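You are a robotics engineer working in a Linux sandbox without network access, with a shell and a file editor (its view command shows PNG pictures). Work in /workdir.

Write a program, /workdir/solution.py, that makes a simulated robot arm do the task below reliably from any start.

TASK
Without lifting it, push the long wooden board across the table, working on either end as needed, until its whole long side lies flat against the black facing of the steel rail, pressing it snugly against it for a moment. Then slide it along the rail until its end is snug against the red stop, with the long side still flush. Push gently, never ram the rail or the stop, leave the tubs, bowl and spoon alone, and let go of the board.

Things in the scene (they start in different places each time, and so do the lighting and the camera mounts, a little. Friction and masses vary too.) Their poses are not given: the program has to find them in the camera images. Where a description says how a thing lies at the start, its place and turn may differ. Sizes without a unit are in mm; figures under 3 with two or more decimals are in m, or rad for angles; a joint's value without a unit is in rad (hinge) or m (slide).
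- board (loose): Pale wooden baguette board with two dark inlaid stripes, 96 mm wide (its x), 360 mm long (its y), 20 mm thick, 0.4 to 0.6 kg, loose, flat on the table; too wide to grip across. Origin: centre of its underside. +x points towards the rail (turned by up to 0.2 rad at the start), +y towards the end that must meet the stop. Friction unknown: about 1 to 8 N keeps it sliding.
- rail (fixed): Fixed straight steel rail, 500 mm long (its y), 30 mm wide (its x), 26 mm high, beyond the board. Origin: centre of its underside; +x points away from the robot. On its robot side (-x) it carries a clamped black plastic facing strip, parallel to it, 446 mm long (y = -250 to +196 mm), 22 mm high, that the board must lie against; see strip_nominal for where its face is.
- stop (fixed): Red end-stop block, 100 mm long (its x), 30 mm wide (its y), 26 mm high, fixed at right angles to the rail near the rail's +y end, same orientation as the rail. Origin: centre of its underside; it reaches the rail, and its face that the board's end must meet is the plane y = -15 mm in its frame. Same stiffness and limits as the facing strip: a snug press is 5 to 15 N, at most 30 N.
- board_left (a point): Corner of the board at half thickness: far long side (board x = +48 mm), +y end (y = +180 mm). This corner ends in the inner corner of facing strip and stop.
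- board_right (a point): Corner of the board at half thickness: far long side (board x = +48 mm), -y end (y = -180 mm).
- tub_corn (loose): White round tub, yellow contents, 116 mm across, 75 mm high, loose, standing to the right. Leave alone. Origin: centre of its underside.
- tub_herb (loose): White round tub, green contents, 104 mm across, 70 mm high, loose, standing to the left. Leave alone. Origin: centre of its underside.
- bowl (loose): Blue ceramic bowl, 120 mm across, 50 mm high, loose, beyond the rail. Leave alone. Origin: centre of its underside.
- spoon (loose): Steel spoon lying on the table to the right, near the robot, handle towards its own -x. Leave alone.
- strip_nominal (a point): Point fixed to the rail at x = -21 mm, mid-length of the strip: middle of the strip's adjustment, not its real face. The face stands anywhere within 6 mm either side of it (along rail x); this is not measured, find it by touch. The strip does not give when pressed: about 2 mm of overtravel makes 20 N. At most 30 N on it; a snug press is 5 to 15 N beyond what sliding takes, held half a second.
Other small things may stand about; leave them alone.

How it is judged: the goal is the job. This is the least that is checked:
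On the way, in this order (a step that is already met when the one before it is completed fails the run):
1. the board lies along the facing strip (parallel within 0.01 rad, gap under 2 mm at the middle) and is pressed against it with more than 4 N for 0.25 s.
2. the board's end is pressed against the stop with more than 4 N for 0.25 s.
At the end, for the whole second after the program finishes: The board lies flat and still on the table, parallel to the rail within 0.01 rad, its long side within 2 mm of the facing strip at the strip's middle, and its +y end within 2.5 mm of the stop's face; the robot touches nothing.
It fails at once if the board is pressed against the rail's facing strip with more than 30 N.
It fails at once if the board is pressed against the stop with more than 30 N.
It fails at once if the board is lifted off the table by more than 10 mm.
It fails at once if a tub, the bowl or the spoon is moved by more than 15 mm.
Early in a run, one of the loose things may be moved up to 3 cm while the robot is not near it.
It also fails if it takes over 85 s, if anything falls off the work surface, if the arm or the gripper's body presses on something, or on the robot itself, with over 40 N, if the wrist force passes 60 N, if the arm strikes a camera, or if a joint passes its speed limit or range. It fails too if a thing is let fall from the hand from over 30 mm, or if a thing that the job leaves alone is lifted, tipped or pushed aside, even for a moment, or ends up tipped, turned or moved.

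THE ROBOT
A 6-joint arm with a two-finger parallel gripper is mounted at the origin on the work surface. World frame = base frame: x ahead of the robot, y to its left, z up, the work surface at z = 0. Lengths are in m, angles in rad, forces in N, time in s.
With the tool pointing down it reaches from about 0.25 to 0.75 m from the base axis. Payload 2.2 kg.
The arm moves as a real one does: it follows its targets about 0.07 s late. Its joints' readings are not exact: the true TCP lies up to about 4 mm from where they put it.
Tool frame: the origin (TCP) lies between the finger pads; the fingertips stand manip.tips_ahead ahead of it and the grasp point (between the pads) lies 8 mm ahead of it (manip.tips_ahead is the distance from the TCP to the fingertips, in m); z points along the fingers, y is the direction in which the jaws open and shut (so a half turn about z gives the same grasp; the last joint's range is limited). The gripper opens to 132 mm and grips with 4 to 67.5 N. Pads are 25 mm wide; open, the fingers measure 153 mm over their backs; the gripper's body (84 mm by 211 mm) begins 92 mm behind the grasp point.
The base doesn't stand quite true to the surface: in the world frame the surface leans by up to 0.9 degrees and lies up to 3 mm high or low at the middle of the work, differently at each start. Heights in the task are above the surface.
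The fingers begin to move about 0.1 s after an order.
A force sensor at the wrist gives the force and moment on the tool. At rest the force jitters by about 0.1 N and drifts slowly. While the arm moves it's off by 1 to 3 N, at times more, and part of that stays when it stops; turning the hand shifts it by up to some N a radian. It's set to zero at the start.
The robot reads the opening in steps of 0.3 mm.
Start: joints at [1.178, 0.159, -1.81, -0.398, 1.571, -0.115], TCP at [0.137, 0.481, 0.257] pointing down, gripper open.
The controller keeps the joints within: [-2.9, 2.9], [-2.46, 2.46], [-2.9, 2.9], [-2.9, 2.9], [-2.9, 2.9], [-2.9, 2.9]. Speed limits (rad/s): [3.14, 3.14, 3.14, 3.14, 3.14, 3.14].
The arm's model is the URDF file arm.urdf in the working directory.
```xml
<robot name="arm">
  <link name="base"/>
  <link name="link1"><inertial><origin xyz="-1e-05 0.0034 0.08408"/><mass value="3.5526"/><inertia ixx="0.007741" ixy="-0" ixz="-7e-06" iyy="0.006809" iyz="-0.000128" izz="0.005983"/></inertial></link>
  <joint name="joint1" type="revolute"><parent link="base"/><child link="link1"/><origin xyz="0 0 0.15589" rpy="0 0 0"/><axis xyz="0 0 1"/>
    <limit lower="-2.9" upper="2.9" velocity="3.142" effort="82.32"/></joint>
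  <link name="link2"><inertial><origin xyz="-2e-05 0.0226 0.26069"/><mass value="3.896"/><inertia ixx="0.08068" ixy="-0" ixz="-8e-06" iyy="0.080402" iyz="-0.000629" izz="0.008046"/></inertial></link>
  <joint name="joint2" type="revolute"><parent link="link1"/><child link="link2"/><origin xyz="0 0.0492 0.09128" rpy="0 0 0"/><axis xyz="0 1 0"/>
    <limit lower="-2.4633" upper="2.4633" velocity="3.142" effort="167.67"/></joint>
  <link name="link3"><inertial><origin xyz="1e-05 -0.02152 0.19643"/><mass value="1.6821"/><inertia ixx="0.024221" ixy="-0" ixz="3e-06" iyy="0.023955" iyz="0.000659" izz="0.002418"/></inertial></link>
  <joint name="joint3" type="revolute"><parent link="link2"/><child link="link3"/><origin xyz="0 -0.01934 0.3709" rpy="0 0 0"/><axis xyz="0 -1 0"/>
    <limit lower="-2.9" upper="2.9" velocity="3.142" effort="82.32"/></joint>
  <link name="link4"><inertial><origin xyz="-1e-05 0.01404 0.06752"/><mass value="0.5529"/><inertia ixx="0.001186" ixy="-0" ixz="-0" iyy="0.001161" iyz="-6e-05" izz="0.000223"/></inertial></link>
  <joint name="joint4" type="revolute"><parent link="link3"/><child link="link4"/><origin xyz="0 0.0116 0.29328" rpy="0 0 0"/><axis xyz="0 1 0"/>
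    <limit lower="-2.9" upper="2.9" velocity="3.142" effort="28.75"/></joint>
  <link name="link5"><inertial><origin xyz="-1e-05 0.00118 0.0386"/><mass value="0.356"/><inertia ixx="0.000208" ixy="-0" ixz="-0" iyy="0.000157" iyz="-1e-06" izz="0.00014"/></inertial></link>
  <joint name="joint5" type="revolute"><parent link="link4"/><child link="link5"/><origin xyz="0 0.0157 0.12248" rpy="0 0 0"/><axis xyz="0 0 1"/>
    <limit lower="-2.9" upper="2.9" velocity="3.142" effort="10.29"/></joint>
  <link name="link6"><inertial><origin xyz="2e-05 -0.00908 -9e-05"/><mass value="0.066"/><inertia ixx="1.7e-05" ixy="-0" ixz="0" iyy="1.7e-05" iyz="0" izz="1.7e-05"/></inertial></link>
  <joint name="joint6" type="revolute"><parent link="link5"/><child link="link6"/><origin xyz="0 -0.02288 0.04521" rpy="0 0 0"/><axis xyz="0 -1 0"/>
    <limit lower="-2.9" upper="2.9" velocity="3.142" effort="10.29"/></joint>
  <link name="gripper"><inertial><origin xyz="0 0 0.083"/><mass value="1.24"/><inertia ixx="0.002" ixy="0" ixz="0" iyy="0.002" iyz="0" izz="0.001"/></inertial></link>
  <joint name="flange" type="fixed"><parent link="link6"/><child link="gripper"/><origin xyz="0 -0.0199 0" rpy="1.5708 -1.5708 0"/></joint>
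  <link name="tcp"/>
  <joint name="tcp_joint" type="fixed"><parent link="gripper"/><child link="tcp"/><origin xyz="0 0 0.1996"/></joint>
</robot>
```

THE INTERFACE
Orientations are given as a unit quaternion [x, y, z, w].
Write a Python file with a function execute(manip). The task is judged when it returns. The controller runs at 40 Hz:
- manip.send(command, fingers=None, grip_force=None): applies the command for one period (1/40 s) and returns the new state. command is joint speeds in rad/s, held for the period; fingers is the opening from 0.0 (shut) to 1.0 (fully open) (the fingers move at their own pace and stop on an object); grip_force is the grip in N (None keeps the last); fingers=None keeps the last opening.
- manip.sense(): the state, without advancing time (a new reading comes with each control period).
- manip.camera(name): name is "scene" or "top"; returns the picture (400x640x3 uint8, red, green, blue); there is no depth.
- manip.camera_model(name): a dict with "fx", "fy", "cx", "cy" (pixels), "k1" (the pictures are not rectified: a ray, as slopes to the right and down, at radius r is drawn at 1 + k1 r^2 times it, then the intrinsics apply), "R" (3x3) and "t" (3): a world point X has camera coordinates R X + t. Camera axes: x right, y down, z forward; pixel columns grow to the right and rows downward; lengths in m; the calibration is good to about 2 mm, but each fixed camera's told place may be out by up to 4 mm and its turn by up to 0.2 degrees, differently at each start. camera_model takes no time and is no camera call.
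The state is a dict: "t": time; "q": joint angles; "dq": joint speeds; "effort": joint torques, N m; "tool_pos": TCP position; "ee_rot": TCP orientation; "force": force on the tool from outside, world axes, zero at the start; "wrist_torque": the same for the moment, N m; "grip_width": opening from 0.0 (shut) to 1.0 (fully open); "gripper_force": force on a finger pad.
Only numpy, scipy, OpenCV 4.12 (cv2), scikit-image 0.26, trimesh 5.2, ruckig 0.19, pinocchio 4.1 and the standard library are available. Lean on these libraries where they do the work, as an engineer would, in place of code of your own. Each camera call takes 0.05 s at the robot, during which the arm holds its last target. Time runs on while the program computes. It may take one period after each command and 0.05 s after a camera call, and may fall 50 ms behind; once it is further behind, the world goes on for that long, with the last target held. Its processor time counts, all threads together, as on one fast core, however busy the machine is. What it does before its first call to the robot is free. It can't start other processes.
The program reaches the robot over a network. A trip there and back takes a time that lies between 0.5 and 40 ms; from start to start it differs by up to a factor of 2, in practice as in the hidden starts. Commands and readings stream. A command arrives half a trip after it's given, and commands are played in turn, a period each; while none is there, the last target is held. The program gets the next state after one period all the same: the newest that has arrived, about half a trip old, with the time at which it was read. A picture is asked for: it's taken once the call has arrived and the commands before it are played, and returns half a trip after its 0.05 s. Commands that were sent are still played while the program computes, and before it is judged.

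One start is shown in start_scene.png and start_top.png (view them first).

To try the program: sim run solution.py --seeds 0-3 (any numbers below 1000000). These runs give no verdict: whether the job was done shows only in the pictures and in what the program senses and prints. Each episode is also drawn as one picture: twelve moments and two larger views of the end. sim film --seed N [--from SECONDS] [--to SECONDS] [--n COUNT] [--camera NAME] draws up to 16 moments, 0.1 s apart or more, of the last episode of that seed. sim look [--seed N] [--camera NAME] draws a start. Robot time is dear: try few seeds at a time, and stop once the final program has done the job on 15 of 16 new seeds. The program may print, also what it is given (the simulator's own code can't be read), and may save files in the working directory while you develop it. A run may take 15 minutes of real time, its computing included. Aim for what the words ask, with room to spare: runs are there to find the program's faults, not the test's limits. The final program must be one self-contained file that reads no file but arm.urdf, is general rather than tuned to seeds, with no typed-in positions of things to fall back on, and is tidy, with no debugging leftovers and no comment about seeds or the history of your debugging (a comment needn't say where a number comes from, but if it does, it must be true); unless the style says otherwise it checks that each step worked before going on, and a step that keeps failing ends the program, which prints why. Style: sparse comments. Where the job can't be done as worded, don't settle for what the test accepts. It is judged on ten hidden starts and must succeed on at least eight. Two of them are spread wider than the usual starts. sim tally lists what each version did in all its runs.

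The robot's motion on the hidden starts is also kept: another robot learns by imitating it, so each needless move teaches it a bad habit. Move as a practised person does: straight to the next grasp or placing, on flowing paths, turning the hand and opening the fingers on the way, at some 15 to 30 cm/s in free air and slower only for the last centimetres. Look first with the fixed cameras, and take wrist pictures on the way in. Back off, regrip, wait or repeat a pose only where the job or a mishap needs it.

View /workdir/start_scene.png

View /workdir/start_top.png

```bash
cd /workdir; ls -la; cat arm.urdf | head -50; sim --help; nproc
```

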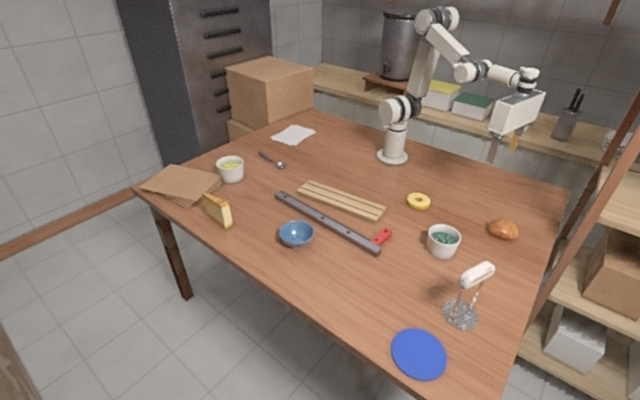

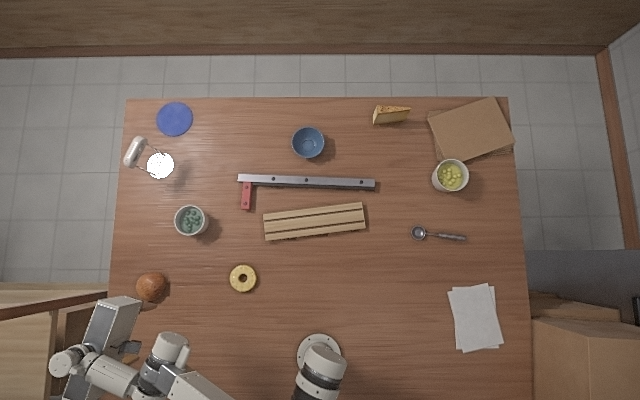

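```text
total 692
drwxr-xr-x  3 agent agent   4096 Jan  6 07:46 .
drwxr-xr-x 23 root  root    4096 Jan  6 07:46 ..
-rw-r--r--  1 agent agent   3021 Jan  1  1970 arm.urdf
drwxr-xr-x  2 agent agent   4096 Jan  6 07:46 pics
-rw-r--r--  1 agent agent 349591 Jan  1  1970 start_scene.png
-rw-r--r--  1 agent agent 336237 Jan  1  1970 start_top.png
<robot name="arm">
  <link name="base"/>
  <link name="link1"><inertial><origin xyz="-1e-05 0.0034 0.08408"/><mass value="3.5526"/><inertia ixx="0.007741" ixy="-0" ixz="-7e-06" iyy="0.006809" iyz="-0.000128" izz="0.005983"/></inertial></link>
  <joint name="joint1" type="revolute"><parent link="base"/><child link="link1"/><origin xyz="0 0 0.15589" rpy="0 0 0"/><axis xyz="0 0 1"/>
    <limit lower="-2.9" upper="2.9" velocity="3.142" effort="82.32"/></joint>
  <link name="link2"><inertial><origin xyz="-2e-05 0.0226 0.26069"/><mass value="3.896"/><inertia ixx="0.08068" ixy="-0" ixz="-8e-06" iyy="0.080402" iyz="-0.000629" izz="0.008046"/></inertial></link>
  <joint name="joint2" type="revolute"><parent link="link1"/><child link="link2"/><origin xyz="0 0.0492 0.09128" rpy="0 0 0"/><axis xyz="0 1 0"/>
    <limit lower="-2.4633" upper="2.4633" velocity="3.142" effort="167.67"/></joint>
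  <link name="link3"><inertial><origin xyz="1e-05 -0.02152 0.19643"/><mass value="1.6821"/><inertia ixx="0.024221" ixy="-0" ixz="3e-06" iyy="0.023955" iyz="0.000659" izz="0.002418"/></inertial></link>
  <joint name="joint3" type="revolute"><parent link="link2"/><child link="link3"/><origin xyz="0 -0.01934 0.3709" rpy="0 0 0"/><axis xyz="0 -1 0"/>
    <limit lower="-2.9" upper="2.9" velocity="3.142" effort="82.32"/></joint>
  <link name="link4"><inertial><origin xyz="-1e-05 0.01404 0.06752"/><mass value="0.5529"/><inertia ixx="0.001186" ixy="-0" ixz="-0" iyy="0.001161" iyz="-6e-05" izz="0.000223"/></inertial></link>
  <joint name="joint4" type="revolute"><parent link="link3"/><child link="link4"/><origin xyz="0 0.0116 0.29328" rpy="0 0 0"/><axis xyz="0 1 0"/>
    <limit lower="-2.9" upper="2.9" velocity="3.142" effort="28.75"/></joint>
  <link name="link5"><inertial><origin xyz="-1e-05 0.00118 0.0386"/><mass value="0.356"/><inertia ixx="0.000208" ixy="-0" ixz="-0" iyy="0.000157" iyz="-1e-06" izz="0.00014"/></inertial></link>
  <joint name="joint5" type="revolute"><parent link="link4"/><child link="link5"/><origin xyz="0 0.0157 0.12248" rpy="0 0 0"/><axis xyz="0 0 1"/>
    <limit lower="-2.9" upper="2.9" velocity="3.142" effort="10.29"/></joint>
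  <link name="link6"><inertial><origin xyz="2e-05 -0.00908 -9e-05"/><mass value="0.066"/><inertia ixx="1.7e-05" ixy="-0" ixz="0" iyy="1.7e-05" iyz="0" izz="1.7e-05"/></inertial></link>
  <joint name="joint6" type="revolute"><parent link="link5"/><child link="link6"/><origin xyz="0 -0.02288 0.04521" rpy="0 0 0"/><axis xyz="0 -1 0"/>
    <limit lower="-2.9" upper="2.9" velocity="3.142" effort="10.29"/></joint>
  <link name="gripper"><inertial><origin xyz="0 0 0.083"/><mass value="1.24"/><inertia ixx="0.002" ixy="0" ixz="0" iyy="0.002" iyz="0" izz="0.001"/></inertial></link>
  <joint name="flange" type="fixed"><parent link="link6"/><child link="gripper"/><origin xyz="0 -0.0199 0" rpy="1.5708 -1.5708 0"/></joint>
  <link name="tcp"/>
  <joint name="tcp_joint" type="fixed"><parent link="gripper"/><child link="tcp"/><origin xyz="0 0 0.1996"/></joint>
</robot>usage: sim [-h] {run,look,film,tally} ...

positional arguments:
  {run,look,film,tally}

options:
  -h, --help            show this help message and exit
4
```

```bash
cd /workdir; sim run --help; sim look --help; sim film --help; ls pics
cat > grab.py <<'E'
import numpy as np, pickle, time, os
def execute(manip):
    s=manip.sense()
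    d={n:(manip.camera(n),manip.camera_model(n)) for n in ('top','scene')}
    d['top2']=manip.camera('top')
    d['s']=s
    print(s, manip.tips_ahead, d['top'][1], d['scene'][1], [a for a in dir(manip) if a[0]!='_'])
    os.makedirs('data',exist_ok=True)
    pickle.dump(d,open('data/%d.pkl'%(time.time_ns()),'wb'))
E
time sim run grab.py --seeds 0-1; ls data pics
```

```text
usage: sim run [-h] [--seeds SEEDS] [--film] program

positional arguments:
  program

options:
  -h, --help     show this help message and exit
  --seeds SEEDS
  --film
usage: sim look [-h] [--seed SEED] [--camera CAMERA]

options:
  -h, --help       show this help message and exit
  --seed SEED
  --camera CAMERA
usage: sim film [-h] [--seed SEED] [--from START] [--to STOP] [--n N]
                [--camera CAMERA]

options:
  -h, --help       show this help message and exit
  --seed SEED
  --from START
  --to STOP
  --n N
  --camera CAMERA
seed 0: ran (1.5 s)
  peaks (forces smoothed over 0.04 s; joint_speed as a share of its limit): {'wrist_N': 0.18, 'joint_speed': 0.0}
  printed:
    {'t': 0.0, 'q': array([ 1.17839123,  0.15945658, -1.81058108, -0.39712099,  1.57080118,
           -0.11462869]), 'dq': array([ 0.00042981, -0.0004781 , -0.00084887, -0.00110114, -0.0007706 ,
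           -0.00018834]), 'effort': array([-1.23110314e-02, -1.56721901e+01,  1.64110727e+01, -2.99979256e+00,
           -4.92945124e-03,  6.95251481e-03]), 'tool_pos': array([0.13696807, 0.48042078, 0.256626  ]), 'ee_rot': array([ 7.98190623e-01,  6.02404022e-01, -9.14942539e-04,  5.35578216e-04]), 'force': array([0., 0., 0.]), 'wrist_torque': array([-3.24566077e-05, -4.56674840e-04,  2.76247360e-04]), 'gripper_force': 0.0, 'grip_width': 0.999546690843155} 0.019 {'fx': 329.6755924694837, 'fy': 329.6755924694837, 'cx': 323.5844487165831, 'cy': 198.25929265202515, 'k1': -0.02124217230224637, 'R': array([[ 0.01240538, -0.99989152, -0.00794018],
           [-0.98909304, -0.01110508, -0.14687286],
           [ 0.14676875,  0.00967559, -0.98912351]]), 't': array([-0.02415601,  0.52247259,  1.12187662])} {'fx': 340.78612187195364, 'fy': 340.78612187195364, 'cx': 318.90750126878686, 'cy': 195.33235693160324, 'k1': -0.01911304053574584, 'R': array([[-0.58706744,  0.80942994,  0.0132283 ],
           [ 0.49207195,  0.36977248, -0.78812024],
           [-0.64281958, -0.45617046, -0.61537915]]), 't': array([ 0.31958953, -0.21860173,  1.69164747])} ['PlanningError', 'camera', 'camera_model', 'send', 'sense', 'tips_ahead']
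seed 1: ran (1.5 s)
  peaks (forces smoothed over 0.04 s; joint_speed as a share of its limit): {'wrist_N': 0.03, 'joint_speed': 0.0}
  printed:
    {'t': 0.0, 'q': array([ 1.17841857,  0.15945842, -1.8106458 , -0.39714154,  1.57081071,
           -0.1145933 ]), 'dq': array([-0.00019927,  0.00022958, -0.00067518,  0.00069115,  0.00167197,
            0.00094887]), 'effort': array([-1.85747185e-01, -2.26439766e+01,  1.18268940e+01, -3.01163706e+00,
            2.84432293e-03,  1.59429621e-02]), 'tool_pos': array([0.13694589, 0.4804087 , 0.25660022]), 'ee_rot': array([ 7.98193033e-01,  6.02400788e-01, -9.37169870e-04,  5.43170490e-04]), 'force': array([0., 0., 0.]), 'wrist_torque': array([0.00529312, 0.00352854, 0.00199451]), 'gripper_force': 0.0, 'grip_width': 0.999546690843155} 0.019 {'fx': 329.6755924694837, 'fy': 329.6755924694837, 'cx': 323.5844487165831, 'cy': 198.25929265202515, 'k1': -0.02124217230224637, 'R': array([[ 0.01446751, -0.99949404,  0.02832595],
           [-0.99015739, -0.01826491, -0.13876146],
           [ 0.13920862, -0.02603962, -0.98992065]]), 't': array([-0.03686516,  0.52705207,  1.10591466])} {'fx': 340.78612187195364, 'fy': 340.78612187195364, 'cx': 318.90750126878686, 'cy': 195.33235693160324, 'k1': -0.01911304053574584, 'R': array([[-0.60417153,  0.7967877 , -0.01030152],
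           [ 0.49511986,  0.36523702, -0.78832622],
           [-0.62436615, -0.48138475, -0.61517123]]), 't': array([ 0.34472984, -0.23996009,  1.68041277])} ['PlanningError', 'camera', 'camera_model', 'send', 'sense', 'tips_ahead']
2 run
data:
1799221636685251173.pkl
1799221636764202610.pkl

pics:

real	0m2.856s
user	0m0.027s
sys	0m0.004s
```

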